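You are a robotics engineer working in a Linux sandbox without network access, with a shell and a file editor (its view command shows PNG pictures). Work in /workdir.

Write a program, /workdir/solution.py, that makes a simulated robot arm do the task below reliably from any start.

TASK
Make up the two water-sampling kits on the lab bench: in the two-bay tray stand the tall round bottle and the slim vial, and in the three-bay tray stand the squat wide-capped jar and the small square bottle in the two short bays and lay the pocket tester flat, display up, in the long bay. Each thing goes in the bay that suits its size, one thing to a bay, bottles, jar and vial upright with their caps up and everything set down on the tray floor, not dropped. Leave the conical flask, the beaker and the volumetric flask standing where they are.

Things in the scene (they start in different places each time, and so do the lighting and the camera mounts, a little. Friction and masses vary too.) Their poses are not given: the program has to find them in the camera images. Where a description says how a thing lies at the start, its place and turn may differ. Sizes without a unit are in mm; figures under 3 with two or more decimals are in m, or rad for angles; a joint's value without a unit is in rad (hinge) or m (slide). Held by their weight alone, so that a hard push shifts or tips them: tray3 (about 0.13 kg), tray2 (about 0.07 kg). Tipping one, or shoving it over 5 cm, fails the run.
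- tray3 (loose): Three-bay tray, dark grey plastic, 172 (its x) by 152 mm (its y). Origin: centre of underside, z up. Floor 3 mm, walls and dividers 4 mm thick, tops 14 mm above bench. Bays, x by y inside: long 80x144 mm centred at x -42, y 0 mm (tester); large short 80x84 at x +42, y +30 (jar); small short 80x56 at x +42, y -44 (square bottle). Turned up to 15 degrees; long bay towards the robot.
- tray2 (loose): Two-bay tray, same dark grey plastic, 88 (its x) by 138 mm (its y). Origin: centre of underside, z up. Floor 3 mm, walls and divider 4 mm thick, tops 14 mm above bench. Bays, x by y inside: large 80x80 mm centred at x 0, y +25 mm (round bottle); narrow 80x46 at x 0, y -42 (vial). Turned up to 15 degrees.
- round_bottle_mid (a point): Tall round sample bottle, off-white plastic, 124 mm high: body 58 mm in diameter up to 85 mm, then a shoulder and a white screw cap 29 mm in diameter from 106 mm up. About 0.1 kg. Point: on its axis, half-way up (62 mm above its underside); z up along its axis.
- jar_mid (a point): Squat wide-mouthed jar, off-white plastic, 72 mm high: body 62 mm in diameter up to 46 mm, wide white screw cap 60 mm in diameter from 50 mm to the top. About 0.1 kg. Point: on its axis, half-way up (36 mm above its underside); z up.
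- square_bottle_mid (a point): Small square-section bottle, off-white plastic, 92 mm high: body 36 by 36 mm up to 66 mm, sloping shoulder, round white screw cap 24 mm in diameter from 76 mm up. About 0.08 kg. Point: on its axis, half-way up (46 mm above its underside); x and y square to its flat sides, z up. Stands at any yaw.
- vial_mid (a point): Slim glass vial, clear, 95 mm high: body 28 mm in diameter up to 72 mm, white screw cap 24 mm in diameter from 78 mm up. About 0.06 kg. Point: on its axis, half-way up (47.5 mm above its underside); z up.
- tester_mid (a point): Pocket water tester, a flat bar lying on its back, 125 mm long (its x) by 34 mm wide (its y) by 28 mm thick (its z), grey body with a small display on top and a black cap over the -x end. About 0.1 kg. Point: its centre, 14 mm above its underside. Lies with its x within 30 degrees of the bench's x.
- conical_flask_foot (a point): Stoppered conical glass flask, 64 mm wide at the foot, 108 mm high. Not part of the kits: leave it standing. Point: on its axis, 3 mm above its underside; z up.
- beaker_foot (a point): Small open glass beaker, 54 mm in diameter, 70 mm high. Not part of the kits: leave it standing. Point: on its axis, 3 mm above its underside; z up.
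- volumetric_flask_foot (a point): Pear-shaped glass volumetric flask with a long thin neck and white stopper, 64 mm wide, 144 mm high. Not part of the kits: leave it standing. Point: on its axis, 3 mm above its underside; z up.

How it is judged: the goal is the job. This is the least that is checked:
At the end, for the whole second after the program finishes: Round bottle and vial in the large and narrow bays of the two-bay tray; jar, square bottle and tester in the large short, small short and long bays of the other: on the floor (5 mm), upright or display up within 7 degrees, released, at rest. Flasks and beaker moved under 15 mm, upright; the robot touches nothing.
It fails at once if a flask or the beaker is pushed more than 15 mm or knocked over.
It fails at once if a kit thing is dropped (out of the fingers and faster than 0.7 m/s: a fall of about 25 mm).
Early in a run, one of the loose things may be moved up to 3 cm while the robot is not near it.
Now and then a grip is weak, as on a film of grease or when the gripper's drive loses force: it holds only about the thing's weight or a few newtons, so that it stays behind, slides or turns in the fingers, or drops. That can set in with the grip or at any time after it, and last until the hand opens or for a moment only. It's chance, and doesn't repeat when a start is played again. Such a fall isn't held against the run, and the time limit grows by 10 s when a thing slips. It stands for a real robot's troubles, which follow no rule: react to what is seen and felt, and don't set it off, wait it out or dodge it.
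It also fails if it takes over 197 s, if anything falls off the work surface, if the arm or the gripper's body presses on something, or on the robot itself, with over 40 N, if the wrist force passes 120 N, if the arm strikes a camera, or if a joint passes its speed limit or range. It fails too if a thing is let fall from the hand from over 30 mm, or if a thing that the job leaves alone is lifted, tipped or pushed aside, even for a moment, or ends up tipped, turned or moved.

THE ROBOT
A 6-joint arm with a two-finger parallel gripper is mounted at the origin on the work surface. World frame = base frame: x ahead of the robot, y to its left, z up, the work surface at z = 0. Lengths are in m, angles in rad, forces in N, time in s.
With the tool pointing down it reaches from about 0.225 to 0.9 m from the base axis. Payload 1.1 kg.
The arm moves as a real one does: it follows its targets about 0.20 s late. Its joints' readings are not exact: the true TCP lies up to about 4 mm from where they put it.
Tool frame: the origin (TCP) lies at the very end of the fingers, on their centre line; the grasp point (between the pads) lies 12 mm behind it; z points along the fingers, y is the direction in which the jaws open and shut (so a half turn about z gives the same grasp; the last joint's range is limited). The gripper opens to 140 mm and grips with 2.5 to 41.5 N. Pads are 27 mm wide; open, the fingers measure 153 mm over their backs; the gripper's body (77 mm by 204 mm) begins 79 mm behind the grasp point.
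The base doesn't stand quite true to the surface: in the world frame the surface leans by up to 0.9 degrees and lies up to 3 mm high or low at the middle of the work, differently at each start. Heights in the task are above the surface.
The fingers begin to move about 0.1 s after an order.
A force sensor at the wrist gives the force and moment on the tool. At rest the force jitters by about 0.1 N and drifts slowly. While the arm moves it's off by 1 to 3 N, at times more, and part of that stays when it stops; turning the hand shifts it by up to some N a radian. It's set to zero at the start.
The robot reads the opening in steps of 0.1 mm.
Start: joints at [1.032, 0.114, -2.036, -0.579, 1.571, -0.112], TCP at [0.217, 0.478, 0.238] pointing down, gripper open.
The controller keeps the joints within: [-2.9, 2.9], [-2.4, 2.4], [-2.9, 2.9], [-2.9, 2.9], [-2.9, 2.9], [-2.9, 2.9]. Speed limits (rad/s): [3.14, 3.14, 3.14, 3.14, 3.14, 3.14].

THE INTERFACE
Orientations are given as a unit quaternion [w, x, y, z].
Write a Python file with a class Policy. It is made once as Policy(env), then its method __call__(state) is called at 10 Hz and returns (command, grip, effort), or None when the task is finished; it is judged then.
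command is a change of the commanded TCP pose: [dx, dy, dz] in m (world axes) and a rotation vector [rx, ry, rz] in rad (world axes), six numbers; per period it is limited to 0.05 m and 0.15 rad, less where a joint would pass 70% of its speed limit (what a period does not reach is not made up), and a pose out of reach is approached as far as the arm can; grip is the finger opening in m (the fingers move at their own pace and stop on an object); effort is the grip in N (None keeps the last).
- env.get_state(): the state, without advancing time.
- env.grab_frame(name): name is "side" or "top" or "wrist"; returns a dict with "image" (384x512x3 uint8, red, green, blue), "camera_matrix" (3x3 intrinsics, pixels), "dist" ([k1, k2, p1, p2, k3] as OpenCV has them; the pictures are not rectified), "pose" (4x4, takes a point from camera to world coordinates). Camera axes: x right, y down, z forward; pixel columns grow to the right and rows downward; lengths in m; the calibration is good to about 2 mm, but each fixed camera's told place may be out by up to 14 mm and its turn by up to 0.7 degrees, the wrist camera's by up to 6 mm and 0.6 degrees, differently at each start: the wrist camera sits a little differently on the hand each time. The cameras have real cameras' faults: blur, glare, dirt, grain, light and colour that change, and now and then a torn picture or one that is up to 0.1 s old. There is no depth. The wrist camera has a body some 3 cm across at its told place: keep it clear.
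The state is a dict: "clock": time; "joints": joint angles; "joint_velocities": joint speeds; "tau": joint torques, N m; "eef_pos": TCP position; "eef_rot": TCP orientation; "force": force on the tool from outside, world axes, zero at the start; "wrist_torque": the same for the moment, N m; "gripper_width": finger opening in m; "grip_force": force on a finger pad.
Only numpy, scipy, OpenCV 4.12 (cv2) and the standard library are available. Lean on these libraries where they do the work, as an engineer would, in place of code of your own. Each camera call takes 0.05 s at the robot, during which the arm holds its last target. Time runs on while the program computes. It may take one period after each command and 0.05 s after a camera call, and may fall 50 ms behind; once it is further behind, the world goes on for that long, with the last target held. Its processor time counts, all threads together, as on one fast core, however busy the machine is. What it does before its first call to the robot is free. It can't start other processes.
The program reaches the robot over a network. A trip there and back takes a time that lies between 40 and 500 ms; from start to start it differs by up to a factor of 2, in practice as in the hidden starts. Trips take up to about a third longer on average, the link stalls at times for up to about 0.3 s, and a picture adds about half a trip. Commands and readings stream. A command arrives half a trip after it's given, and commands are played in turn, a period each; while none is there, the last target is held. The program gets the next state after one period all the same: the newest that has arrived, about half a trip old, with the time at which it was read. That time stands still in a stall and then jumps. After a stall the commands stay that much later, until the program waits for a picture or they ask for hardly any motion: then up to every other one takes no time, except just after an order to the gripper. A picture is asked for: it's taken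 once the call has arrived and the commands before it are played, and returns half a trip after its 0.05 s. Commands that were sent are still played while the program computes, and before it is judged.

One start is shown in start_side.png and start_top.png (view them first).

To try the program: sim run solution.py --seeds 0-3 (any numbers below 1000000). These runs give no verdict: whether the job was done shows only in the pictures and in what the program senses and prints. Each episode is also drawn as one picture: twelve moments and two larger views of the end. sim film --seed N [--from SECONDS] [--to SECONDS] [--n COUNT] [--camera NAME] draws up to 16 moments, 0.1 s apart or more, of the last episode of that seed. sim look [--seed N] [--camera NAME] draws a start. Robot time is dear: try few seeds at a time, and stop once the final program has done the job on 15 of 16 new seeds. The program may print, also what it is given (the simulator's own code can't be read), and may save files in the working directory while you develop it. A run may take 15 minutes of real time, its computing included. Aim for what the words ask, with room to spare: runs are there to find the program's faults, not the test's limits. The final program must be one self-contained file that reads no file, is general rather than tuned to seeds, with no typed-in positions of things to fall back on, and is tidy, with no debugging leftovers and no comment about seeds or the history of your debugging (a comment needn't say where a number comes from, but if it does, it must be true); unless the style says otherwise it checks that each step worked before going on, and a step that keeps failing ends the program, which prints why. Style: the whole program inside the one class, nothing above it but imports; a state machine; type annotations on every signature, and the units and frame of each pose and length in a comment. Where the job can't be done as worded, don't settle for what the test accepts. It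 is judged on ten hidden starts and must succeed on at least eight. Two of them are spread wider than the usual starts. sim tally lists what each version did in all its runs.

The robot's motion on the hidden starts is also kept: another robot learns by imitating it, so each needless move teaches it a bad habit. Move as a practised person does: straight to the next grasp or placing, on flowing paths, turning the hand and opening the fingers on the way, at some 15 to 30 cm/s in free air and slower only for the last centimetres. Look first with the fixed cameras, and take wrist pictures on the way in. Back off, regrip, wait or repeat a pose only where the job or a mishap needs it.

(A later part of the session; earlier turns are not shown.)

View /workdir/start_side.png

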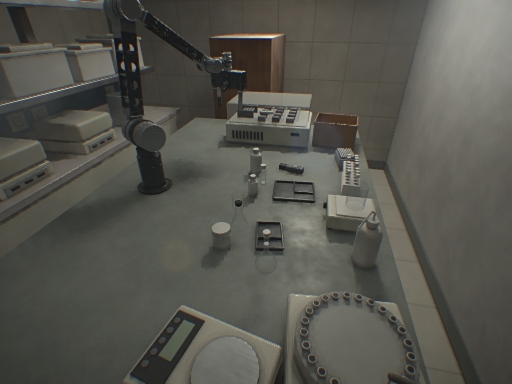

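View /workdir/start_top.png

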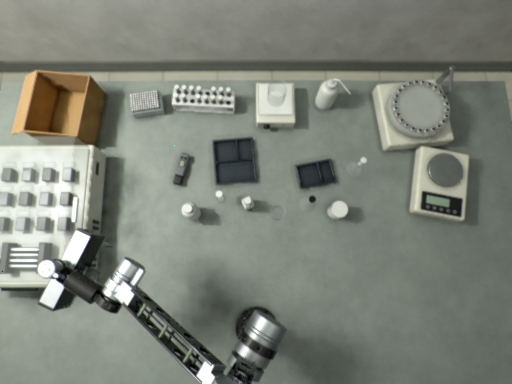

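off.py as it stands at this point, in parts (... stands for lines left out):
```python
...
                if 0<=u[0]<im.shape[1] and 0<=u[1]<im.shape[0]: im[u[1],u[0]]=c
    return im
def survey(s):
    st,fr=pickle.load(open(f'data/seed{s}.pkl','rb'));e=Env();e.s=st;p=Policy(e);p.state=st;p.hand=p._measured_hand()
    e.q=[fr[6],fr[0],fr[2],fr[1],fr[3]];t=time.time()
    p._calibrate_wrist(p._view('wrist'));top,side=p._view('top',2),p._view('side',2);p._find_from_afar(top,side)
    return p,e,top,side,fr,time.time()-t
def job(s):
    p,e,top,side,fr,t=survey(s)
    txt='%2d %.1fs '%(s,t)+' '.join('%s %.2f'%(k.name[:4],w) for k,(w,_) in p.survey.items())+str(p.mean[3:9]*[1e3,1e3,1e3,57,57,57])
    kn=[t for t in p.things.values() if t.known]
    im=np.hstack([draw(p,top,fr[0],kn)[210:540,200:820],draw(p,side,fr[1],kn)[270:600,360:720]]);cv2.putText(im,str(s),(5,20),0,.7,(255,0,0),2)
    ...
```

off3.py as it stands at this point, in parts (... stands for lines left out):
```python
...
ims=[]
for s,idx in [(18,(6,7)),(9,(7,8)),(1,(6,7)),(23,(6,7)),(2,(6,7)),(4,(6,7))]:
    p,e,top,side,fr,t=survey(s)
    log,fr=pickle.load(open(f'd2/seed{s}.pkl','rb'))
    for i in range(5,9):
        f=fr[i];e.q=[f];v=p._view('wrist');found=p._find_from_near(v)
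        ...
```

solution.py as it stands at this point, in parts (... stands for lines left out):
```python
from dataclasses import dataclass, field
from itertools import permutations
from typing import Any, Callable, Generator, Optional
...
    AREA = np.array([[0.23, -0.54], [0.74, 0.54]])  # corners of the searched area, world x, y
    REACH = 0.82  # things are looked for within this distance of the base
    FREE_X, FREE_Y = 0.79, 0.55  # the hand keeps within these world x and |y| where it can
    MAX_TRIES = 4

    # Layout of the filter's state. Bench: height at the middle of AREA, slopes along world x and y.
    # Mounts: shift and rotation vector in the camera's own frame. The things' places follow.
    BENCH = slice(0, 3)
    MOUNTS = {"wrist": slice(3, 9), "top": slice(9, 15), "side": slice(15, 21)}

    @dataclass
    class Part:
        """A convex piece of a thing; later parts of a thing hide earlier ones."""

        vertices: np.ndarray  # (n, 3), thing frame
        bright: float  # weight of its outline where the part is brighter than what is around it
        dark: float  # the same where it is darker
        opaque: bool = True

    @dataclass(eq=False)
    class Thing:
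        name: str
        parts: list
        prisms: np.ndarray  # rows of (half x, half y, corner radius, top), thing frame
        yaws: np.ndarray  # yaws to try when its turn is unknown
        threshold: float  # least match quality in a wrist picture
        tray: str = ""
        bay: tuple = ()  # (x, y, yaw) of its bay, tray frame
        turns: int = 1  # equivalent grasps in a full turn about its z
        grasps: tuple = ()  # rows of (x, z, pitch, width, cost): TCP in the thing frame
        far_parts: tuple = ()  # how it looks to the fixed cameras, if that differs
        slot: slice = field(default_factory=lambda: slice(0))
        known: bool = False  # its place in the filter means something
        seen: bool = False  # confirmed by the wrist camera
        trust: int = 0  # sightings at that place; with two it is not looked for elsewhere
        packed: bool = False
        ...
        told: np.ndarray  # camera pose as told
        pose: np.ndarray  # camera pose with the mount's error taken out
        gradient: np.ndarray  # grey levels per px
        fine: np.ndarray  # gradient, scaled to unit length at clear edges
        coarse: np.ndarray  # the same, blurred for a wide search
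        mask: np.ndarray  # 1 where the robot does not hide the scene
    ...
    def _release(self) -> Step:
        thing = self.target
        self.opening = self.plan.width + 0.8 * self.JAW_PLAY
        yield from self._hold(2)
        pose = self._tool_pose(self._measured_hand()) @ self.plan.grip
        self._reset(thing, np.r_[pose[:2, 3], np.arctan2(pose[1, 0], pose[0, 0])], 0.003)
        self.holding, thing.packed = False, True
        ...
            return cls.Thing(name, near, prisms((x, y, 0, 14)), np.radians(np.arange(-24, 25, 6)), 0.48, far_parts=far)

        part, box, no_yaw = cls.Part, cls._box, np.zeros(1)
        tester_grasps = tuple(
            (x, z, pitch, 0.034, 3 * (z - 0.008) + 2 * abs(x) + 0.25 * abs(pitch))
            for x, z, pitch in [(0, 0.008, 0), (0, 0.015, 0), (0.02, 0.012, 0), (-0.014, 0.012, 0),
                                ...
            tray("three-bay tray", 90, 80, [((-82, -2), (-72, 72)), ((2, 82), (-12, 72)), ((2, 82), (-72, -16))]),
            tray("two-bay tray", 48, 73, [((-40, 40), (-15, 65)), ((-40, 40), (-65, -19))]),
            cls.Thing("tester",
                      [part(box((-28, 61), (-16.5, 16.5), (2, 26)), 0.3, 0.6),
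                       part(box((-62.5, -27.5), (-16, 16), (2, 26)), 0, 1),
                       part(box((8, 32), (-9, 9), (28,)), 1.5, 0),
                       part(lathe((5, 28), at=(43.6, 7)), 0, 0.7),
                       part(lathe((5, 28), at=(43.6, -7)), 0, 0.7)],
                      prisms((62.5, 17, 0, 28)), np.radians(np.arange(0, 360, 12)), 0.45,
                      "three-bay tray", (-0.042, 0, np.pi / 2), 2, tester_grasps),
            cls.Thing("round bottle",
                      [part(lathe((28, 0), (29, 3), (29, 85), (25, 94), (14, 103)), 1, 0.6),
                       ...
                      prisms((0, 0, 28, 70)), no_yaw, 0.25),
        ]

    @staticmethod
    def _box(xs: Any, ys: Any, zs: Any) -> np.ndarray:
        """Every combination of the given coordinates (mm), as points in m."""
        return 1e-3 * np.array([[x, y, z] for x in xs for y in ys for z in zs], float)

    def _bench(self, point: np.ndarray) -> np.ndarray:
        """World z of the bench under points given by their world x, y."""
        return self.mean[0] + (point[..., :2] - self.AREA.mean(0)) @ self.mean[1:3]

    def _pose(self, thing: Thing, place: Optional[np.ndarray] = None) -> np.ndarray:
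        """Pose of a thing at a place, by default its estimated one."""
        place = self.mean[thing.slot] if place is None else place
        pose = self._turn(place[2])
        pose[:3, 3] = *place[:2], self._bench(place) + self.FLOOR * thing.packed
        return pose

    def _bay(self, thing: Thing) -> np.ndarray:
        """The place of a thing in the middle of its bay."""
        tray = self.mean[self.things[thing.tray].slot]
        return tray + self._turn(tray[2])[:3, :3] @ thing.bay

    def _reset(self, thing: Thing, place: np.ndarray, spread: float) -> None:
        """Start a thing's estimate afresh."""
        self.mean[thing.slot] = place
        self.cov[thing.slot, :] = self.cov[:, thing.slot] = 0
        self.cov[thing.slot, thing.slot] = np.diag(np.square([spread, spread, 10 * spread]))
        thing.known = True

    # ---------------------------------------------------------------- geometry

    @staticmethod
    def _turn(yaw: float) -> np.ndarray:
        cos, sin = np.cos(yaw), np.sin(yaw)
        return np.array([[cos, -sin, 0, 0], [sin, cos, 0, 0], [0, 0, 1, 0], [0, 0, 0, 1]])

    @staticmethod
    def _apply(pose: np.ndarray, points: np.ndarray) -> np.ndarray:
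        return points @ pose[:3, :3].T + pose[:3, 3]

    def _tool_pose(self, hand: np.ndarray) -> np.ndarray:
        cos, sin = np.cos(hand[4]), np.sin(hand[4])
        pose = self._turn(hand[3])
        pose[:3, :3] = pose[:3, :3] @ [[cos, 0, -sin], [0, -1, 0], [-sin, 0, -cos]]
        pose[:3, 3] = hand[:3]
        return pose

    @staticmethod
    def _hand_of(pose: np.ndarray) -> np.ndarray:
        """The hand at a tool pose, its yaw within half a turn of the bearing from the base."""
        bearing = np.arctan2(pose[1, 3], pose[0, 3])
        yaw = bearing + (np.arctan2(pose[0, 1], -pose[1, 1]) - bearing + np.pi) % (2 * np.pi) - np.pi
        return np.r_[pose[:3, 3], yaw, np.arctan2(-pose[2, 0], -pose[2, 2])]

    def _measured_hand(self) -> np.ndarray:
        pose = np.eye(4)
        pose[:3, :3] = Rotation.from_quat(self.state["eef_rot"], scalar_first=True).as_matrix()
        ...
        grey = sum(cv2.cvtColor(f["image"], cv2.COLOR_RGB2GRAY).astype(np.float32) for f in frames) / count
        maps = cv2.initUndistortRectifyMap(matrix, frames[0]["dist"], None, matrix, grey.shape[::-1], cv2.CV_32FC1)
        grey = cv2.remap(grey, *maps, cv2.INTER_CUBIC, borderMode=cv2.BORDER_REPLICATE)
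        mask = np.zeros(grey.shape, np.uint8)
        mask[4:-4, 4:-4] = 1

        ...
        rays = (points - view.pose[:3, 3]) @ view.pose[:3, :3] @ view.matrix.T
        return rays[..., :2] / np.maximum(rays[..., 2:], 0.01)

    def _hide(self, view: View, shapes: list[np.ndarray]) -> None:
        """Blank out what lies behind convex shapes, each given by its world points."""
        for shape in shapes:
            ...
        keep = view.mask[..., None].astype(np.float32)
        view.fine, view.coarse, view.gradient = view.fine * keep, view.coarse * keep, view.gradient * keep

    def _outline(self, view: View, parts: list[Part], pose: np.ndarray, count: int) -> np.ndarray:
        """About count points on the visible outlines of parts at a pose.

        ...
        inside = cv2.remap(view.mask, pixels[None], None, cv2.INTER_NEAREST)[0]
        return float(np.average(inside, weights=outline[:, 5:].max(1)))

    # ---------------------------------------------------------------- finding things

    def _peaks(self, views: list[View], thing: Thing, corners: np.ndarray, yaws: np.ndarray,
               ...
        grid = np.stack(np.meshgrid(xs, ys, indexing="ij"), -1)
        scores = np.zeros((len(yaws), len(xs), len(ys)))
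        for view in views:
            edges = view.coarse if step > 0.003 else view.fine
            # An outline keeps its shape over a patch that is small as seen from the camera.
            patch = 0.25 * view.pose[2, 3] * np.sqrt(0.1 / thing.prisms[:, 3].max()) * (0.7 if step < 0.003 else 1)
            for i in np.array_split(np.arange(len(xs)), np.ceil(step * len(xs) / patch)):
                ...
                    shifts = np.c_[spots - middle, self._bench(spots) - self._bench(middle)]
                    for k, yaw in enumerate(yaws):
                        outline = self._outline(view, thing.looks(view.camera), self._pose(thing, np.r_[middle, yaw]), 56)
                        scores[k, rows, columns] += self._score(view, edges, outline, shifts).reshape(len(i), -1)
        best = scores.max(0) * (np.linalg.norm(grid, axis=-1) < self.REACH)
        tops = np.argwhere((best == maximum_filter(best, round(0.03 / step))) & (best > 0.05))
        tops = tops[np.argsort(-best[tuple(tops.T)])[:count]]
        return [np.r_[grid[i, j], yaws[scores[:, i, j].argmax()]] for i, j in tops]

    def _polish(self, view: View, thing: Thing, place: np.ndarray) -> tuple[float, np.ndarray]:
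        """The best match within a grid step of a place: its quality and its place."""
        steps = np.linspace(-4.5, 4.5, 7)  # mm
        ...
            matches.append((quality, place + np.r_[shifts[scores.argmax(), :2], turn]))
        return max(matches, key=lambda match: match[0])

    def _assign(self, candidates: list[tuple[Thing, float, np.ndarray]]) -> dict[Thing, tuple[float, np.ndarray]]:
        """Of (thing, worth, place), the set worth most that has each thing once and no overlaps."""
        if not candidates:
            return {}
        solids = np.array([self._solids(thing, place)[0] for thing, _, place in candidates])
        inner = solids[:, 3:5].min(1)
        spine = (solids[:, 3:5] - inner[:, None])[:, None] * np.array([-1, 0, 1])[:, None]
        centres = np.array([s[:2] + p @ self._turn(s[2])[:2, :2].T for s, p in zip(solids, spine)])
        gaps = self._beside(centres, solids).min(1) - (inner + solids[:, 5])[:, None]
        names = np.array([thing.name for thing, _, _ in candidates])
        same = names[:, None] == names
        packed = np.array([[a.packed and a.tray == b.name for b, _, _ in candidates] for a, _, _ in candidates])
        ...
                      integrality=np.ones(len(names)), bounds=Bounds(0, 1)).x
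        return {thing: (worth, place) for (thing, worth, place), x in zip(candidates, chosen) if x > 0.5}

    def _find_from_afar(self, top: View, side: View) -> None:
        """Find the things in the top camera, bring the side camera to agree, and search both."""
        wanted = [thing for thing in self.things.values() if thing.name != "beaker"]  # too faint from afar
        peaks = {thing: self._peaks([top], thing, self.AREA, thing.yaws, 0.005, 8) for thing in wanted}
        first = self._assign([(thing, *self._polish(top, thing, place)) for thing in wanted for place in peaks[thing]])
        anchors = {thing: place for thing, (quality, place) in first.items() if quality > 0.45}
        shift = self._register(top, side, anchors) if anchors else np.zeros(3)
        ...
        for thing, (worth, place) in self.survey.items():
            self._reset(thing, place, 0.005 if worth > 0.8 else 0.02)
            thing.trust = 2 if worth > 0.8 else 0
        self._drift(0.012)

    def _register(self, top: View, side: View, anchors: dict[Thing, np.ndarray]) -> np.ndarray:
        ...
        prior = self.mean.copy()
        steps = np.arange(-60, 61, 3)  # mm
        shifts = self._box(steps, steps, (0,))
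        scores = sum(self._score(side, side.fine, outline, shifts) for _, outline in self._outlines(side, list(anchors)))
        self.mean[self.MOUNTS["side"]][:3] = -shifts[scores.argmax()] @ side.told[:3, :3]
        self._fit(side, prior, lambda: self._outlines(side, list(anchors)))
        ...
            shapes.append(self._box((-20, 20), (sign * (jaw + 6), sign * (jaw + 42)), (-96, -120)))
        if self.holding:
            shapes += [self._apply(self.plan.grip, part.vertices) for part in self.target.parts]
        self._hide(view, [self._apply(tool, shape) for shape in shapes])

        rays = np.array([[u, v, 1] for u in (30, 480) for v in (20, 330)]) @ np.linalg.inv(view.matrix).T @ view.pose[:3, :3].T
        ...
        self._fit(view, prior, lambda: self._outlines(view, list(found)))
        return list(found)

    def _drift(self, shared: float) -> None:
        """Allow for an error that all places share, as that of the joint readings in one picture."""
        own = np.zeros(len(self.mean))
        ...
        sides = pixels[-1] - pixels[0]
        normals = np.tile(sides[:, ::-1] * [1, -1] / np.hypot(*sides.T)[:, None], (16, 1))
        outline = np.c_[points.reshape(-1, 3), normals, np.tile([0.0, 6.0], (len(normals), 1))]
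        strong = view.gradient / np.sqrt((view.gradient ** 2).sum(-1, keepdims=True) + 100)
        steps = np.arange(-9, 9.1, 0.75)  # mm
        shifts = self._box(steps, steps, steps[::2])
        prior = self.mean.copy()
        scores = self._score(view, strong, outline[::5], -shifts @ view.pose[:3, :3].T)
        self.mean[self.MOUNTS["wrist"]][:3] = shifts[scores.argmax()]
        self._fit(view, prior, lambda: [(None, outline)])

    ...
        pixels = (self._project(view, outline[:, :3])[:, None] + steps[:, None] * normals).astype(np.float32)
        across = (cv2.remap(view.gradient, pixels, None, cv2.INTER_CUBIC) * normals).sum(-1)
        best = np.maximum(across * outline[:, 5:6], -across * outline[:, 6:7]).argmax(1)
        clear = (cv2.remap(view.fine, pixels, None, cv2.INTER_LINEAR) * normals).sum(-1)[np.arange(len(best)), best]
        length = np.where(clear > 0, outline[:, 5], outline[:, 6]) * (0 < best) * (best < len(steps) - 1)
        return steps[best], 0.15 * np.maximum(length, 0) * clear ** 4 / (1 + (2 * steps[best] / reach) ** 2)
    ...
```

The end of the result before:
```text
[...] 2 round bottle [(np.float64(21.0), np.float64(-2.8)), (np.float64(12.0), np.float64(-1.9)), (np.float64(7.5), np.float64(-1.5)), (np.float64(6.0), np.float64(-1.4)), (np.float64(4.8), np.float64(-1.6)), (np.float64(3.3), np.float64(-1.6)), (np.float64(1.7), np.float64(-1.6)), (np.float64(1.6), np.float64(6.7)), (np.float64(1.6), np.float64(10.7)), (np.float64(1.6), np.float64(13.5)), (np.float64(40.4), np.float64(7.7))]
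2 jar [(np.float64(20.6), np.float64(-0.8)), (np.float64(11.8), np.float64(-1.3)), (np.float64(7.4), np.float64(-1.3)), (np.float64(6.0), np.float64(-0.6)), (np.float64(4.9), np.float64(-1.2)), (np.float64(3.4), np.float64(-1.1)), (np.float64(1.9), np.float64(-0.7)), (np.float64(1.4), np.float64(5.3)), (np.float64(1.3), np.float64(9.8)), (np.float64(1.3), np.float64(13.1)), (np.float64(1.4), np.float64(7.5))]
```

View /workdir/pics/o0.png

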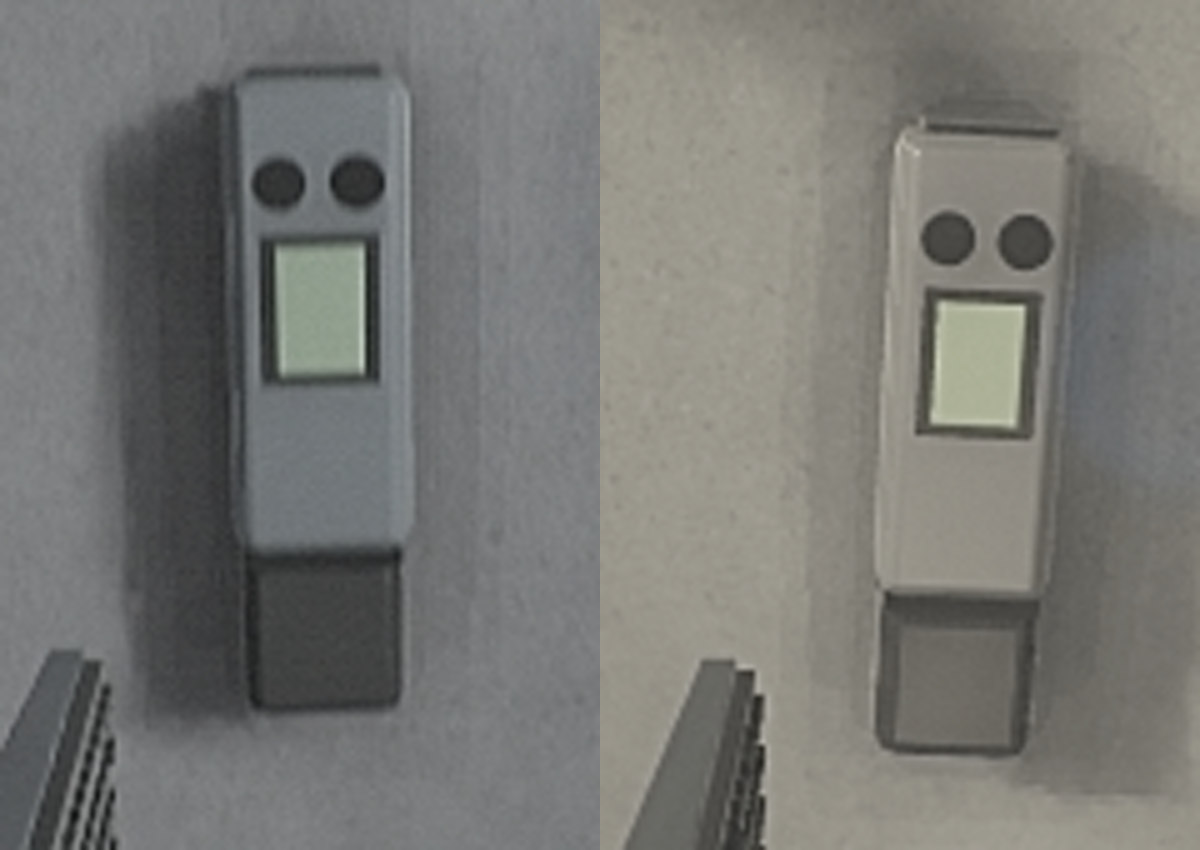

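```bash
cd /workdir; python3 - <<'E'
s=open('solution.py').read()
def rep(a,b):
    global s
    assert s.count(a)>=1,a
    s=s.replace(a,b)
def between(a,b,new):
    global s
    i=s.index(a);j=s.index(b,i);s=s[:i]+new+s[j:]
rep("import dataclass, field","import dataclass, field, replace")
between('''                      [part(box((-28, 61)''','''                      prisms((62.5''','''                      [part(box((-28, 60), (-16.5, 16.5), (3, 25)), 0.2, 0.2),
                       part(box((-62, -28.5), (-15.5, 15.5), (25,)), 0, 0.6),
                       part(box((6, 34), (-11, 11), (28,)), -0.5, 1),
                       part(box((8, 32), (-9, 9), (28,)), 1, -0.5), *buttons],
''')
rep('''"three-bay tray", (-0.042, 0, np.pi / 2), 2, tester_grasps),''','''"three-bay tray", (-0.042, 0, np.pi / 2), 2, tester_grasps,
                      (part(box((-28, 61), (-16.5, 16.5), (2, 26)), 0.3, 0.6),
                       part(box((-62.5, -27.5), (-16, 16), (2, 26)), 0, 1),
                       part(box((8, 32), (-9, 9), (28,)), 1.5, 0), *buttons)),''')
rep("        tester_grasps = tuple(","        buttons = [part(lathe((4.8, 28), at=(43.6, y)), 0, 1) for y in (-7, 7)]\n        tester_grasps = tuple(")
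between("        fine: np.ndarray  #","    @dataclass\n    class Plan",'''        fine: np.ndarray  # gradient scaled to unit length at clear edges, and 1 where nothing hides the scene
        coarse: np.ndarray  # the same, blurred for a wide search

''')
between("        mask = np.zeros(grey.shape","    def _aim(",'''        shown = np.zeros(grey.shape + (1,), np.float32)
        shown[4:-4, 4:-4] = 1

        def edges(blur: float) -> tuple[np.ndarray, np.ndarray]:  # blur in px
            smooth = cv2.GaussianBlur(grey, (0, 0), blur)
            dx, dy = cv2.Scharr(smooth, -1, 1, 0, scale=1 / 32), cv2.Scharr(smooth, -1, 0, 1, scale=1 / 32)
            size = cv2.magnitude(dx, dy)
            unclipped = size[::4, ::4][smooth[::4, ::4] < 250]
            noise = max(float(np.median(unclipped)), 0.25) if unclipped.size else 1.0
            scale = np.sqrt(size * size + 9 * noise * noise)
            return cv2.merge([dx, dy]), cv2.merge([dx / scale, dy / scale, np.ones_like(dx)]) * shown

        view = self.View(camera, matrix, told, told, *edges(0.8), edges(2.0)[1])
        self._aim(view)
        return view

''')
between("    def _hide(","    def _outline(",'''    def _hide(self, view: View, shapes: list[np.ndarray]) -> View:
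        """The view without what lies behind convex shapes, each given by its world points."""
        view = replace(view, fine=view.fine.copy(), coarse=view.coarse.copy())
        for shape in shapes:
            hull = cv2.convexHull(self._project(view, shape).round().astype(np.int32))
            for edges in (view.fine, view.coarse):
                cv2.fillConvexPoly(edges, hull, 0)
                cv2.polylines(edges, [hull], True, 0, 4)
        return view

''')
between("    @staticmethod\n    def _score(","    # ---------------------------------------------------------------- finding",'''    @staticmethod
    def _score(view: View, edges: np.ndarray, outline: np.ndarray,
               shifts: np.ndarray) -> tuple[np.ndarray, np.ndarray]:
        """For each world shift (n, 3) of an outline: the evidence for it, and the share of it in sight.

        The evidence is the share that lies on edges, less a toll on all that is in sight.
        """
        onto = view.pose[:3, :3] @ view.matrix.T
        rays = ((outline[:, :3] - view.pose[:3, 3]) @ onto).astype(np.float32)
        moves = (shifts @ onto).astype(np.float32)
        scale = 1 / np.maximum(moves[:, 2, None] + rays[:, 2], 0.01)
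        dx, dy, shown = cv2.split(cv2.remap(edges, (moves[:, 0, None] + rays[:, 0]) * scale,
                                            (moves[:, 1, None] + rays[:, 1]) * scale, cv2.INTER_LINEAR))
        nx, ny, bright, dark = (outline[:, 3:] / [1, 1, *[outline[:, 5:].max(1).sum()] * 2]).T.astype(np.float32)
        across, along = dx * nx + dy * ny, dx * ny - dy * nx
        on_edges = ((across * across - along * along) @ (bright + dark) + (across * np.abs(across)) @ (bright - dark)) / 2
        shown = shown @ np.maximum(bright, dark)
        return on_edges - Policy.TOLL * shown, shown

    def _shown(self, view: View, thing: Thing) -> float:
        """The share of a thing's outline that should be in sight."""
        outline = self._outline(view, thing.parts, self._pose(thing), 40)
        return float(self._score(view, view.fine, outline, np.zeros((1, 3)))[1][0]) * thing.known

''')
rep("    MAX_TRIES = 4\n","    MAX_TRIES = 4\n    TOLL = 0.2  # share of an outline that lies on edges by chance\n")
rep("            edges = view.coarse if step > 0.003 else view.fine\n","            pixel = (view.pose[2, 3] - thing.prisms[:, 3].max()) / view.matrix[0, 0]\n            edges = view.coarse if step > 3.5 * pixel else view.fine\n")
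rep("self._score(view, edges, outline, shifts).reshape(len(i), -1)","self._score(view, edges, outline, shifts)[0].reshape(len(i), -1)")
rep('''        best = scores.max(0) * (np.linalg.norm(grid, axis=-1) < self.REACH)
        tops = np.argwhere((best == maximum_filter(best, round(0.03 / step))) & (best > 0.05))''','''        best = np.where(np.linalg.norm(grid, axis=-1) < self.REACH, scores.max(0), -1)
        tops = np.argwhere((best == maximum_filter(best, 7)) & (best > -0.1) & (best != 0))''')
between("    def _polish(","    def _assign(",'''    def _polish(self, view: View, thing: Thing, place: np.ndarray) -> Match:
        """The best match within a grid step of a place."""
        yaw_step = thing.yaws[1] - thing.yaws[0] if len(thing.yaws) > 1 else 0.0
        for reach, turns in ((4.5, (-0.4, 0, 0.4)), (1.2, (-0.14, 0, 0.14)))[:2 if view.camera == "wrist" else 1]:
            steps = np.linspace(-reach, reach, 7)  # mm
            shifts, matches = self._box(steps, steps, (0,)), []
            for turn in np.unique(yaw_step * np.array(turns)):
                outline = self._outline(view, thing.looks(view.camera), self._pose(thing, place + [0, 0, turn]), 120)
                evidence, shown = self._score(view, view.fine, outline, shifts)
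                best = evidence.argmax()
                matches.append(self.Match(thing, place + np.r_[shifts[best, :2], turn], evidence[best], shown[best]))
            match = max(matches, key=lambda match: match.worth)
            place = match.place
        return match

''')
rep('''    @dataclass
    class Plan:''','''    @dataclass
    class Match:
        """A thing at a place, as a picture suggests it."""

        thing: "Policy.Thing"
        place: np.ndarray
        worth: float  # evidence for it
        shown: float  # share of its outline in sight

        @property
        def quality(self) -> float:
            """Share of the outline in sight that lies on edges."""
            return Policy.TOLL + self.worth / max(self.shown, 0.25)

    @dataclass
    class Plan:''')
between("    def _assign(","        inner = solids",'''    def _assign(self, matches: list[Match]) -> dict[Thing, Match]:
        """The set of matches worth most that has each thing at most once and no overlaps."""
        if not matches:
            return {}
        solids = np.array([self._solids(match.thing, match.place)[0] for match in matches])
''')
between("        names = np.array([thing.name for thing, _, _","    def _find_from_afar",'''        names = np.array([match.thing.name for match in matches])
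        same = names[:, None] == names
        inside = np.array([match.thing.tray * match.thing.packed for match in matches])[:, None] == names
        clash = (np.minimum(gaps, gaps.T) < -0.004) & ~same & ~inside & ~inside.T
        unit = np.eye(len(names))
        rules = np.vstack([np.unique(same, axis=0)] + [unit[i] + unit[j] for i, j in np.argwhere(np.triu(clash))])
        chosen = milp([-match.worth for match in matches], constraints=LinearConstraint(rules, ub=1),
                      integrality=np.ones(len(names)), bounds=Bounds(0, 1)).x
        return {match.thing: match for match, x in zip(matches, chosen) if x > 0.5}

''')
between("        first = self._assign([(thing","        self._drift(0.012)",'''        first = self._assign([self._polish(top, thing, place) for thing in wanted for place in peaks[thing]])
        anchors = {thing: match.place for thing, match in first.items() if match.quality > 0.45}
        shift = self._register(top, side, anchors) if anchors else np.zeros(3)
        matches = []
        for thing in wanted:
            places = ([place + shift for place in peaks[thing]] if thing.flat
                      else self._peaks([top, side], thing, self.AREA, thing.yaws, 0.005, 12))
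            for place in places:
                above, aside = self._polish(top, thing, place), self._polish(side, thing, place)
                matches.append(replace(above if above.quality > 0.3 else aside, worth=above.worth + aside.worth))
        self.survey = self._assign(matches)
        for thing, match in self.survey.items():
            thing.trust = 2 if match.worth > 0.4 else 0
            self._reset(thing, match.place, 0.005 if thing.trust else 0.02)
''')
rep("self._score(side, side.fine, outline, shifts) for","self._score(side, side.fine, outline, shifts)[0] for")
rep("strong = view.gradient / np.sqrt((view.gradient ** 2).sum(-1, keepdims=True) + 100)","strong = np.dstack([view.gradient / np.sqrt((view.gradient ** 2).sum(-1, keepdims=True) + 100), view.fine[..., 2]])")
rep("-shifts @ view.pose[:3, :3].T)\n","-shifts @ view.pose[:3, :3].T)[0]\n")
rep("clear = (cv2.remap(view.fine, pixels, None, cv2.INTER_LINEAR) * normals)","clear = (cv2.remap(view.fine, pixels, None, cv2.INTER_LINEAR)[..., :2] * normals)")
between("        self._hide(view, [self._apply(tool","    def _drift(",'''        view = self._hide(view, [self._apply(tool, shape) for shape in shapes])
        free = [thing for thing in self.things.values() if not (self.holding and thing is self.target)]
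        matches = [match for thing in free if not thing.flat for match in self._matches(view, thing)]
        standing = {thing: self.mean[thing.slot] for thing in free if thing.seen and not thing.flat}
        standing.update({thing: match.place for thing, match in self._assign(matches).items()})
        low = self._hide(view, [self._apply(self._pose(thing, place), part.vertices) for thing, place in standing.items()
                                if np.linalg.norm(place[:2] - view.pose[:2, 3]) < 0.3 for part in thing.parts if part.opaque])
        found = self._assign(matches + [match for thing in free if thing.flat for match in self._matches(low, thing)])
        self._drift(0.0015)
        prior = self.mean.copy()
        for thing, match in found.items():
            jump = match.place - prior[thing.slot]
            thing.trust = 1 + thing.trust * bool(thing.known and np.linalg.norm(jump[:2]) < 0.06)
            if not thing.known or self._surprise(match):
                self._reset(thing, match.place, 0.02)
                prior[thing.slot] = match.place
            self.mean[thing.slot], thing.seen = match.place, True
        self._fit(view, prior, lambda: self._outlines(view, list(found)))
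        return list(found)

    def _matches(self, view: View, thing: Thing) -> list[Match]:
        """Where a thing may be in a wrist picture: near its known place or, if in doubt, anywhere."""
        place, shown, matches = self.mean[thing.slot], self._shown(view, thing), []
        least = 0.25 if self.holding and thing.name == self.target.tray else 0.5
        if shown > least:
            yaws = thing.yaws
            if len(yaws) > 1:
                yaws = place[2] + (yaws[1] - yaws[0]) / 2 * np.arange(-4, 5)
            if thing.turns == 2 and not thing.seen:
                yaws = np.r_[yaws, yaws + np.pi]
            near = self._peaks([view], thing, place[:2] + [[-0.05], [0.051]], yaws, 0.0025, 3)
            matches = [self._polish(view, thing, spot) for spot in [place, *near]]
            matches = [match for match in matches if match.quality > thing.threshold and match.shown > 0.8 * least]
            for match in matches:
                match.worth += 0.3 * (thing.trust >= 2) + 0.1 * shown * (not self._surprise(match))
        doubted = shown > 0.85 or not thing.known or not (thing.trust >= 2 or thing.seen or thing.flat)
        if matches or thing.packed or not doubted or (self.holding and thing.flat):
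            return matches
        rays = np.array([[u, v, 1] for u in (30, 480) for v in (20, 330)]) @ np.linalg.inv(view.matrix).T @ view.pose[:3, :3].T
        ground = view.pose[:2, 3] - rays[:, :2] * view.pose[2, 3] / np.minimum(rays[:, 2:], -0.5)
        in_sight = np.clip([ground.min(0), ground.max(0)], *self.AREA)
        if np.ptp(in_sight, axis=0).min() > 0.02:
            step = 0.005 if len(thing.yaws) > 1 else 0.0025
            matches = [self._polish(view, thing, spot) for spot in self._peaks([view], thing, in_sight, thing.yaws, step, 5)]
        return [match for match in matches if match.quality > 1.15 * thing.threshold and match.shown > 0.6]

    def _surprise(self, match: Match) -> bool:
        """Whether a match is further from the estimate than that can be wrong."""
        slot = match.thing.slot
        return bool(np.any(np.abs(match.place - self.mean[slot]) > 2.5 * np.sqrt(np.diag(self.cov)[slot]) + [0.001, 0.001, 0.02]))

''')
rep('''        yield from self._hold(2)
        pose =''','''        yield from self._wait(lambda: self.state["gripper_width"] > self.plan.width + 0.002, 1.0)
        pose =''')
open('solution.py','w').write(s)
s=open('wrap.txt').read()
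s=s.replace("self.q.get(thing.name,0),r[0])","self.q.get(thing.name,0),r.quality*(r.shown>.2))");open('wrap.txt','w').write(s)
s=open('off.py').read()
s=s.replace("v.mask==0","v.fine[...,2]==0").replace("%(k.name[:4],w) for k,(w,_) in","%(k.name[:4],m.worth) for k,m in");open('off.py','w').write(s)
E
cat > resid.py <<'E'
# replay recorded wrist pictures; per-part edge residuals
from off import *
from collections import defaultdict
class P2(Policy):
    def _polish(s,v,t,p):
        r=super()._polish(v,t,p);s.q[t.name].append(r);return r
def job(s):
    st,fr=pickle.load(open(f'data/seed{s}.pkl','rb'));e=Env();e.s=st;p=P2(e);p.state=st;p.hand=p._measured_hand();p.q=defaultdict(list)
    e.q=[fr[6],fr[0],fr[2],fr[1],fr[3]]
    p._calibrate_wrist(p._view('wrist'));p._find_from_afar(p._view('top',2),p._view('side',2))
    log,fr=pickle.load(open(f'd2/seed{s}.pkl','rb'));R=defaultdict(list);txt=''
    for f in fr[5:9]:
        p.q=defaultdict(list);old=p.mean.copy();e.q=[f];t0=time.time();v=p._view('wrist');found=p._find_from_near(v);p._aim(v)
        txt+='%2d %.2f '%(s,time.time()-t0)+' | '.join('%s%s %.2f %s'%(n[:4],'*' if p.things[n] in found else '',max(m.quality*(m.shown>.2) for m in ms),np.round((p.mean-old)[p.things[n].slot][:2]*1e3).astype(int) if p.things[n] in found else '') for n,ms in p.q.items())+'\n'
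        for t in found:
            T=p._pose(t);u=p._project(v,T[:3,3])
            if not(60<u[0]<450 and 40<u[1]<230): continue
            o=p._outline(v,t.parts,T,400);off,w=p._edge_offsets(v,o,2.5);loc=(o[:,:3]-T[:3,3])@T[:3,:3]*1e3
            mm=(v.pose[2,3]-o[:,2])/346*1e3
            n3=np.c_[o[:,3:5],0*off]@v.pose[:3,:3].T@T[:3,:3]
            for l,a,ww,m,n,pol in zip(loc,off,w,mm,n3,o[:,5:]):
                if t.turns>4 or t.name in('beaker','conical flask','volumetric flask'): key=('r%.0f'%np.hypot(*l[:2]),'z%d'%(l[2]//8*8))
                else: ax=int(abs(n[1])>abs(n[0]));key=('xy'[ax]+'%+.0f'%l[ax],'z%d'%(l[2]//20*20),'in+' if n[ax]>0 else 'in-')
                R[(t.name,)+key].append((a*m,ww/max(pol)/.15))
    return R,txt
if __name__=='__main__':
    from multiprocessing import Pool
    r=Pool(4).map(job,[0,1,2,4,6,9,11,13,14,18,21,23]);A=defaultdict(list)
    for R,t in r:
        print(t,end='')
        for k,v in R.items(): A[k]+=v
    if len(sys.argv)>1:
      for k in sorted(A):
        a=np.array(A[k])
        if len(a)>70: print(k,len(a),'inward %.2f'%np.average(a[:,0],weights=a[:,1]+1e-9),'w %.2f'%a[:,1].mean())
E
export OMP_NUM_THREADS=1 OPENBLAS_NUM_THREADS=1; python3 resid.py 1
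```

```text
 0 0.17 squa* 1.03 [-10   0] | vial* 1.01 [-11  -2] | coni* 1.21 [-10   4] | beak 0.24  | thre* 1.37 [-9  2] | test* 1.25 [-9  6]
 0 0.13 roun* 0.96 [1 0] | jar* 1.18 [2 1] | vial* 0.98 [13 16] | coni* 1.21 [4 2] | beak 0.29  | thre* 1.16 [3 3] | two-* 1.23 [4 8]
 0 0.12 roun* 1.05 [2 2] | jar* 1.11 [2 0] | volu* 1.01 [4 3] | beak* 0.60 [ 449 -316] | two-* 1.26 [ 3 -1]
 0 0.05 roun* 1.09 [-1  0] | jar* 1.20 [-2  0] | beak* 0.60 [-2  0] | two-* 1.29 [-1  0]
 1 0.15 roun* 1.04 [-4 -3] | vial* 1.15 [-3 -3] | beak* 0.62 [436  89] | two-* 1.35 [-1 -6] | test* 1.15 [-3 -5]
 1 0.10 vial* 1.08 [3 2] | coni* 1.22 [1 3] | beak* 0.68 [3 2] | thre* 1.23 [4 3] | two-* 1.12 [4 2] | test* 1.04 [3 2]
 1 0.10 jar* 1.43 [-4  4] | squa* 1.09 [-5  4] | coni* 1.25 [2 1] | volu* 1.22 [-1  0] | thre* 1.22 [3 1] | two-* 1.19 [3 1]
 1 0.10 jar* 1.46 [-2 -1] | squa* 1.07 [-2 -1] | coni* 1.24 [-2  0] | thre* 1.18 [-2 -1] | two-* 1.16 [-2 -1]
 2 0.14 jar* 1.34 [-11  16] | squa* 1.15 [-20  -9] | volu* 1.13 [-18  -9] | beak* 0.61 [408  86] | thre* 1.37 [-19  -2]
 2 0.10 jar* 1.06 [1 6] | squa* 0.90 [1 6] | coni* 1.21 [0 2] | beak* 0.82 [3 3] | thre* 1.09 [3 4] | two-* 1.17 [-1  5]
 2 0.13 roun* 1.08 [-3 -2] | vial* 1.22 [ 0 -2] | coni* 1.24 [2 0] | thre* 1.33 [2 1] | two-* 1.19 [2 0] | test* 1.12 [-1 -2]
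 2 0.08 roun* 1.29 [-1  0] | vial* 1.19 [-2  0] | coni* 1.23 [-1  0] | thre* 1.27 [-1 -1] | two-* 1.19 [-1 -1]
 4 0.11 coni* 1.27 [-3 -1] | volu* 1.12 [-3 -2] | beak* 0.53 [421 288] | thre* 1.35 [-1 -1]
 4 0.14 jar* 1.44 [-2 -3] | squa* 1.11 [-2 -4] | beak* 0.43 [3 3] | thre* 1.25 [2 4] | two-* 1.04 [-6 20] | test* 1.10 [ 1 -2]
 4 0.10 roun* 1.13 [1 1] | squa* 0.95 [3 6] | vial* 1.38 [2 3] | two-* 1.07 [3 3] | test* 1.06 [4 6]
 4 0.10 jar* 1.59 [0 2] | squa* 1.32 [ 0 -1] | vial* 1.22 [-1 -1] | two-* 1.19 [-1 -1] | test* 1.22 [-1 -1]
 6 0.16 roun* 1.10 [-5 -9] | squa* 1.05 [-7 -7] | beak 0.46  | thre* 1.25 [-6 -7] | test* 1.21 [-3 -6]
 6 0.14 jar* 1.19 [2 3] | coni* 1.22 [0 5] | beak 0.56  | thre* 0.99 [3 3] | two-* 1.03 [0 3] | test* 0.92 [2 5]
 6 0.12 jar* 1.02 [4 2] | vial* 1.12 [1 3] | coni* 0.99 [4 1] | volu* 1.11 [0 2] | beak* 0.47 [ 457 -222] | two-* 1.09 [3 2]
 6 0.05 jar* 1.40 [-2  0] | vial* 1.13 [-2  0] | beak* 0.53 [-2 -1] | two-* 1.09 [-1 -1]
 9 0.11 vial* 0.89 [-16  12] | coni* 1.25 [-7 -2] | volu* 0.82 [  0 -18] | beak* 0.49 [419  17] | two-* 1.39 [-5  0]
 9 0.08 jar* 1.51 [-1 -2] | vial* 0.67 [3 1] | coni* 1.35 [3 1] | beak* 0.67 [3 1] | thre* 1.27 [3 0] | two-* 1.25 [4 1]
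 9 0.12 squa* 1.11 [-2 -2] | thre* 1.15 [3 0] | two-* 1.08 [3 1] | test* 1.17 [ 0 -2]
 9 0.12 jar* 1.32 [-3 -1] | squa* 1.10 [-2 -1] | thre* 1.20 [-3 -1] | two-* 1.35 [-2 -1] | test* 1.45 [-3 -2]
11 0.27 squa* 0.62 [ 6 -4] | vial 0.45  | volu 0.40  | beak* 0.51 [440 314] | thre* 1.27 [ 4 -4] | test* 0.76 [ 7 -2]
11 0.16 squa* 0.62 [1 3] | vial* 0.90 [ 4 -1] | coni* 1.23 [-1  5] | volu 0.39  | beak* 0.49 [2 2] | thre* 1.20 [2 3] | two-* 1.22 [-1  4]
11 0.07 roun* 1.11 [  4 -21] | jar* 1.29 [-4  2] | vial* 0.93 [2 2] | coni* 1.24 [2 1] | volu* 0.79 [-4 -1] | two-* 1.26 [2 2]
11 0.05 roun* 1.22 [-1  0] | coni* 1.43 [-2  0] | two-* 1.25 [-1  0]
13 0.15 jar* 1.34 [-15  -8] | vial* 1.21 [-14  -7] | beak* 0.51 [438  70] | two-* 1.22 [-14  -3] | test* 1.20 [-12  -8]
13 0.11 squa* 1.14 [-2  1] | vial* 1.02 [3 1] | beak* 0.69 [3 1] | thre* 1.34 [3 5] | two-* 1.17 [3 2]
13 0.08 squa* 0.83 [2 1] | coni* 1.24 [3 2] | volu* 1.13 [1 3] | thre* 1.26 [2 1]
13 0.08 roun* 1.26 [-6 -1] | squa* 0.91 [-2  0] | coni* 1.23 [-2 -1] | thre* 1.38 [-2  0]
14 0.13 squa* 0.96 [-2 -8] | coni* 1.24 [ 5 -4] | beak* 0.51 [507 202] | test* 1.18 [ 0 -7]
14 0.10 roun* 1.29 [-10  -2] | coni* 1.17 [3 1] | beak* 0.60 [3 2] | thre* 1.34 [-3  0] | two-* 1.23 [0 3] | test* 1.03 [2 3]
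14 0.07 roun* 1.17 [3 1] | jar* 1.57 [-5  3] | volu* 1.07 [-5  0] | thre* 1.11 [3 1] | two-* 1.04 [3 1]
14 0.07 roun* 1.14 [-1 -1] | vial* 1.20 [-4 -1] | thre* 1.40 [-1 -1] | two-* 1.23 [-1 -1]
18 0.20 roun* 0.89 [ -5 -11] | squa* 0.72 [-60  37] | coni* 1.26 [-10  -3] | beak* 0.53 [474 104] | test 0.29 
18 0.43 roun* 0.69 [3 6] | jar* 1.61 [-4  0] | coni* 1.23 [3 0] | thre* 1.18 [1 1] | two-* 1.18 [5 3] | test 0.40 
18 0.06 jar* 1.32 [ 3 -1] | vial* 1.18 [ 1 -2] | coni* 1.16 [3 0] | volu* 1.18 [ 2 -3] | thre* 1.10 [3 1]
18 0.05 jar* 1.30 [-1 -1] | vial* 1.22 [-1 -1] | two-* 1.30 [-1  1]
21 0.13 roun* 1.14 [-13 -15] | squa* 0.79 [-16 -12] | volu* 1.14 [-14 -11] | beak* 0.51 [304 270] | thre* 1.36 [-14  -5]
21 0.08 squa* 0.64 [2 3] | thre* 1.22 [3 3] | two-* 1.22 [0 7]
21 0.11 vial* 1.24 [1 4] | coni* 1.28 [1 6] | thre* 1.06 [3 1] | two-* 1.14 [3 2] | test* 1.05 [23  6]
21 0.07 vial* 1.10 [-2  0] | coni* 1.24 [-2  0] | thre* 1.18 [-2  0] | two-* 1.27 [-2  0]
23 0.09 jar* 1.24 [-8  2] | vial* 1.17 [-4  3] | coni* 1.24 [-1  6] | volu* 1.13 [-4  4] | beak 0.00 
23 0.18 jar* 1.49 [3 3] | squa* 0.99 [-12  -8] | vial* 1.15 [3 3] | coni* 1.42 [3 2] | beak 0.44  | thre* 1.25 [2 4] | two-* 1.28 [2 1] | test* 1.21 [0 0]
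23 0.17 roun* 1.15 [3 1] | jar 0.44  | squa* 0.89 [3 2] | beak 0.71  | thre* 1.24 [3 2] | two-* 1.08 [4 2] | test* 1.20 [5 3]
23 0.13 beak 0.41  | thre* 1.24 [-1 -1] | two-* 1.38 [-1 -1] | test* 1.17 [-1 -1]
('beaker', 'r23', 'z64') 709 inward -0.30 w 0.36
('beaker', 'r25', 'z0') 309 inward 1.25 w 0.19
('beaker', 'r25', 'z64') 414 inward -0.11 w 0.33
('beaker', 'r27', 'z64') 809 inward -0.15 w 0.38
('conical flask', 'r11', 'z96') 132 inward -0.35 w 0.81
('conical flask', 'r12', 'z104') 195 inward -0.46 w 0.70
('conical flask', 'r32', 'z0') 451 inward 0.20 w 0.25
('jar', 'r30', 'z0') 74 inward 0.48 w 0.64
('jar', 'r30', 'z72') 1037 inward -0.11 w 0.71
('jar', 'r31', 'z0') 343 inward 0.27 w 0.72
('round bottle', 'r14', 'z104') 333 inward 0.60 w 0.25
('round bottle', 'r14', 'z120') 778 inward 0.11 w 0.46
('round bottle', 'r29', 'z0') 430 inward 0.20 w 0.71
('round bottle', 'r29', 'z80') 719 inward -0.07 w 0.56
('square bottle', 'x+18', 'z0', 'in-') 168 inward 0.95 w 0.41
('square bottle', 'x-18', 'z0', 'in+') 87 inward 0.19 w 0.56
('square bottle', 'x-18', 'z60', 'in+') 96 inward 1.10 w 0.26
('square bottle', 'y+18', 'z60', 'in-') 156 inward 0.22 w 0.58
('square bottle', 'y-18', 'z0', 'in+') 166 inward 1.44 w 0.25
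('square bottle', 'y-18', 'z60', 'in+') 109 inward 0.34 w 0.48
('tester', 'x+32', 'z20', 'in-') 141 inward 0.52 w 0.68
('tester', 'x+34', 'z20', 'in-') 172 inward -0.45 w 0.71
('tester', 'x+39', 'z20', 'in+') 81 inward -0.38 w 0.84
('tester', 'x+48', 'z20', 'in-') 90 inward 0.43 w 0.81
('tester', 'x+6', 'z20', 'in+') 168 inward -0.43 w 0.74
('tester', 'x+60', 'z0', 'in-') 75 inward 0.46 w 0.35
('tester', 'x+60', 'z20', 'in-') 217 inward -0.20 w 0.61
('tester', 'x+8', 'z20', 'in+') 139 inward 0.50 w 0.70
('tester', 'x-28', 'z20', 'in-') 119 inward -1.23 w 0.44
('tester', 'x-29', 'z20', 'in-') 116 inward -1.40 w 0.41
('tester', 'x-62', 'z20', 'in+') 232 inward 0.45 w 0.64
('tester', 'y+11', 'z20', 'in-') 252 inward -0.18 w 0.83
('tester', 'y+15', 'z20', 'in-') 105 inward -0.12 w 0.48
('tester', 'y+16', 'z0', 'in-') 237 inward -0.17 w 0.41
('tester', 'y+16', 'z20', 'in-') 283 inward 0.15 w 0.47
('tester', 'y+17', 'z0', 'in-') 203 inward -0.18 w 0.36
('tester', 'y+17', 'z20', 'in-') 105 inward 0.85 w 0.35
('tester', 'y+9', 'z20', 'in-') 189 inward 0.99 w 0.60
('tester', 'y-11', 'z20', 'in+') 257 inward -0.24 w 0.80
('tester', 'y-15', 'z20', 'in+') 123 inward -0.11 w 0.66
('tester', 'y-16', 'z0', 'in+') 106 inward -0.05 w 0.44
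('tester', 'y-16', 'z20', 'in+') 399 inward 0.46 w 0.43
('tester', 'y-17', 'z0', 'in+') 85 inward -0.06 w 0.59
('tester', 'y-17', 'z20', 'in+') 229 inward 1.11 w 0.27
('tester', 'y-9', 'z20', 'in+') 190 inward 0.76 w 0.68
('three-bay tray', 'x+2', 'z0', 'in+') 690 inward 0.12 w 0.80
('three-bay tray', 'x+82', 'z0', 'in-') 720 inward -0.03 w 0.66
('three-bay tray', 'x+90', 'z0', 'in-') 834 inward 0.23 w 0.34
('three-bay tray', 'x-2', 'z0', 'in-') 715 inward -0.01 w 0.84
('three-bay tray', 'x-82', 'z0', 'in+') 683 inward -0.10 w 0.79
('three-bay tray', 'x-90', 'z0', 'in+') 757 inward 0.04 w 0.53
('three-bay tray', 'y+72', 'z0', 'in-') 818 inward -0.27 w 0.79
('three-bay tray', 'y+80', 'z0', 'in-') 924 inward 0.48 w 0.58
('three-bay tray', 'y-12', 'z0', 'in+') 430 inward 0.12 w 0.74
('three-bay tray', 'y-16', 'z0', 'in-') 430 inward 0.18 w 0.82
('three-bay tray', 'y-72', 'z0', 'in+') 824 inward -0.01 w 0.71
('three-bay tray', 'y-80', 'z0', 'in+') 934 inward -0.08 w 0.11
('two-bay tray', 'x+40', 'z0', 'in-') 1323 inward -0.12 w 0.77
('two-bay tray', 'x+48', 'z0', 'in-') 1551 inward 0.09 w 0.49
('two-bay tray', 'x-40', 'z0', 'in+') 1268 inward -0.10 w 0.83
('two-bay tray', 'x-48', 'z0', 'in+') 1468 inward 0.24 w 0.59
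('two-bay tray', 'y+65', 'z0', 'in-') 856 inward -0.01 w 0.87
('two-bay tray', 'y+73', 'z0', 'in-') 1032 inward 0.48 w 0.59
('two-bay tray', 'y-15', 'z0', 'in+') 866 inward 0.06 w 0.72
('two-bay tray', 'y-19', 'z0', 'in-') 869 inward 0.14 w 0.84
('two-bay tray', 'y-65', 'z0', 'in+') 875 inward 0.30 w 0.68
('two-bay tray', 'y-73', 'z0', 'in+') 1049 inward -0.24 w 0.11
('vial', 'r12', 'z0') 668 inward -0.36 w 0.73
('vial', 'r12', 'z72') 426 inward 0.42 w 0.33
('vial', 'r12', 'z80') 71 inward 0.40 w 0.42
('vial', 'r12', 'z88') 883 inward 0.06 w 0.70
('vial', 'r14', 'z0') 433 inward 1.60 w 0.27
('vial', 'r14', 'z24') 71 inward 0.32 w 0.27
('vial', 'r14', 'z56') 71 inward 0.34 w 0.26
('vial', 'r14', 'z72') 138 inward 0.75 w 0.23
('volumetric flask', 'r10', 'z128') 117 inward 0.67 w 0.54
('volumetric flask', 'r11', 'z144') 509 inward 0.38 w 0.79
('volumetric flask', 'r32', 'z24') 1157 inward 0.27 w 0.25
('volumetric flask', 'r8', 'z96') 128 inward 0.01 w 0.59
```

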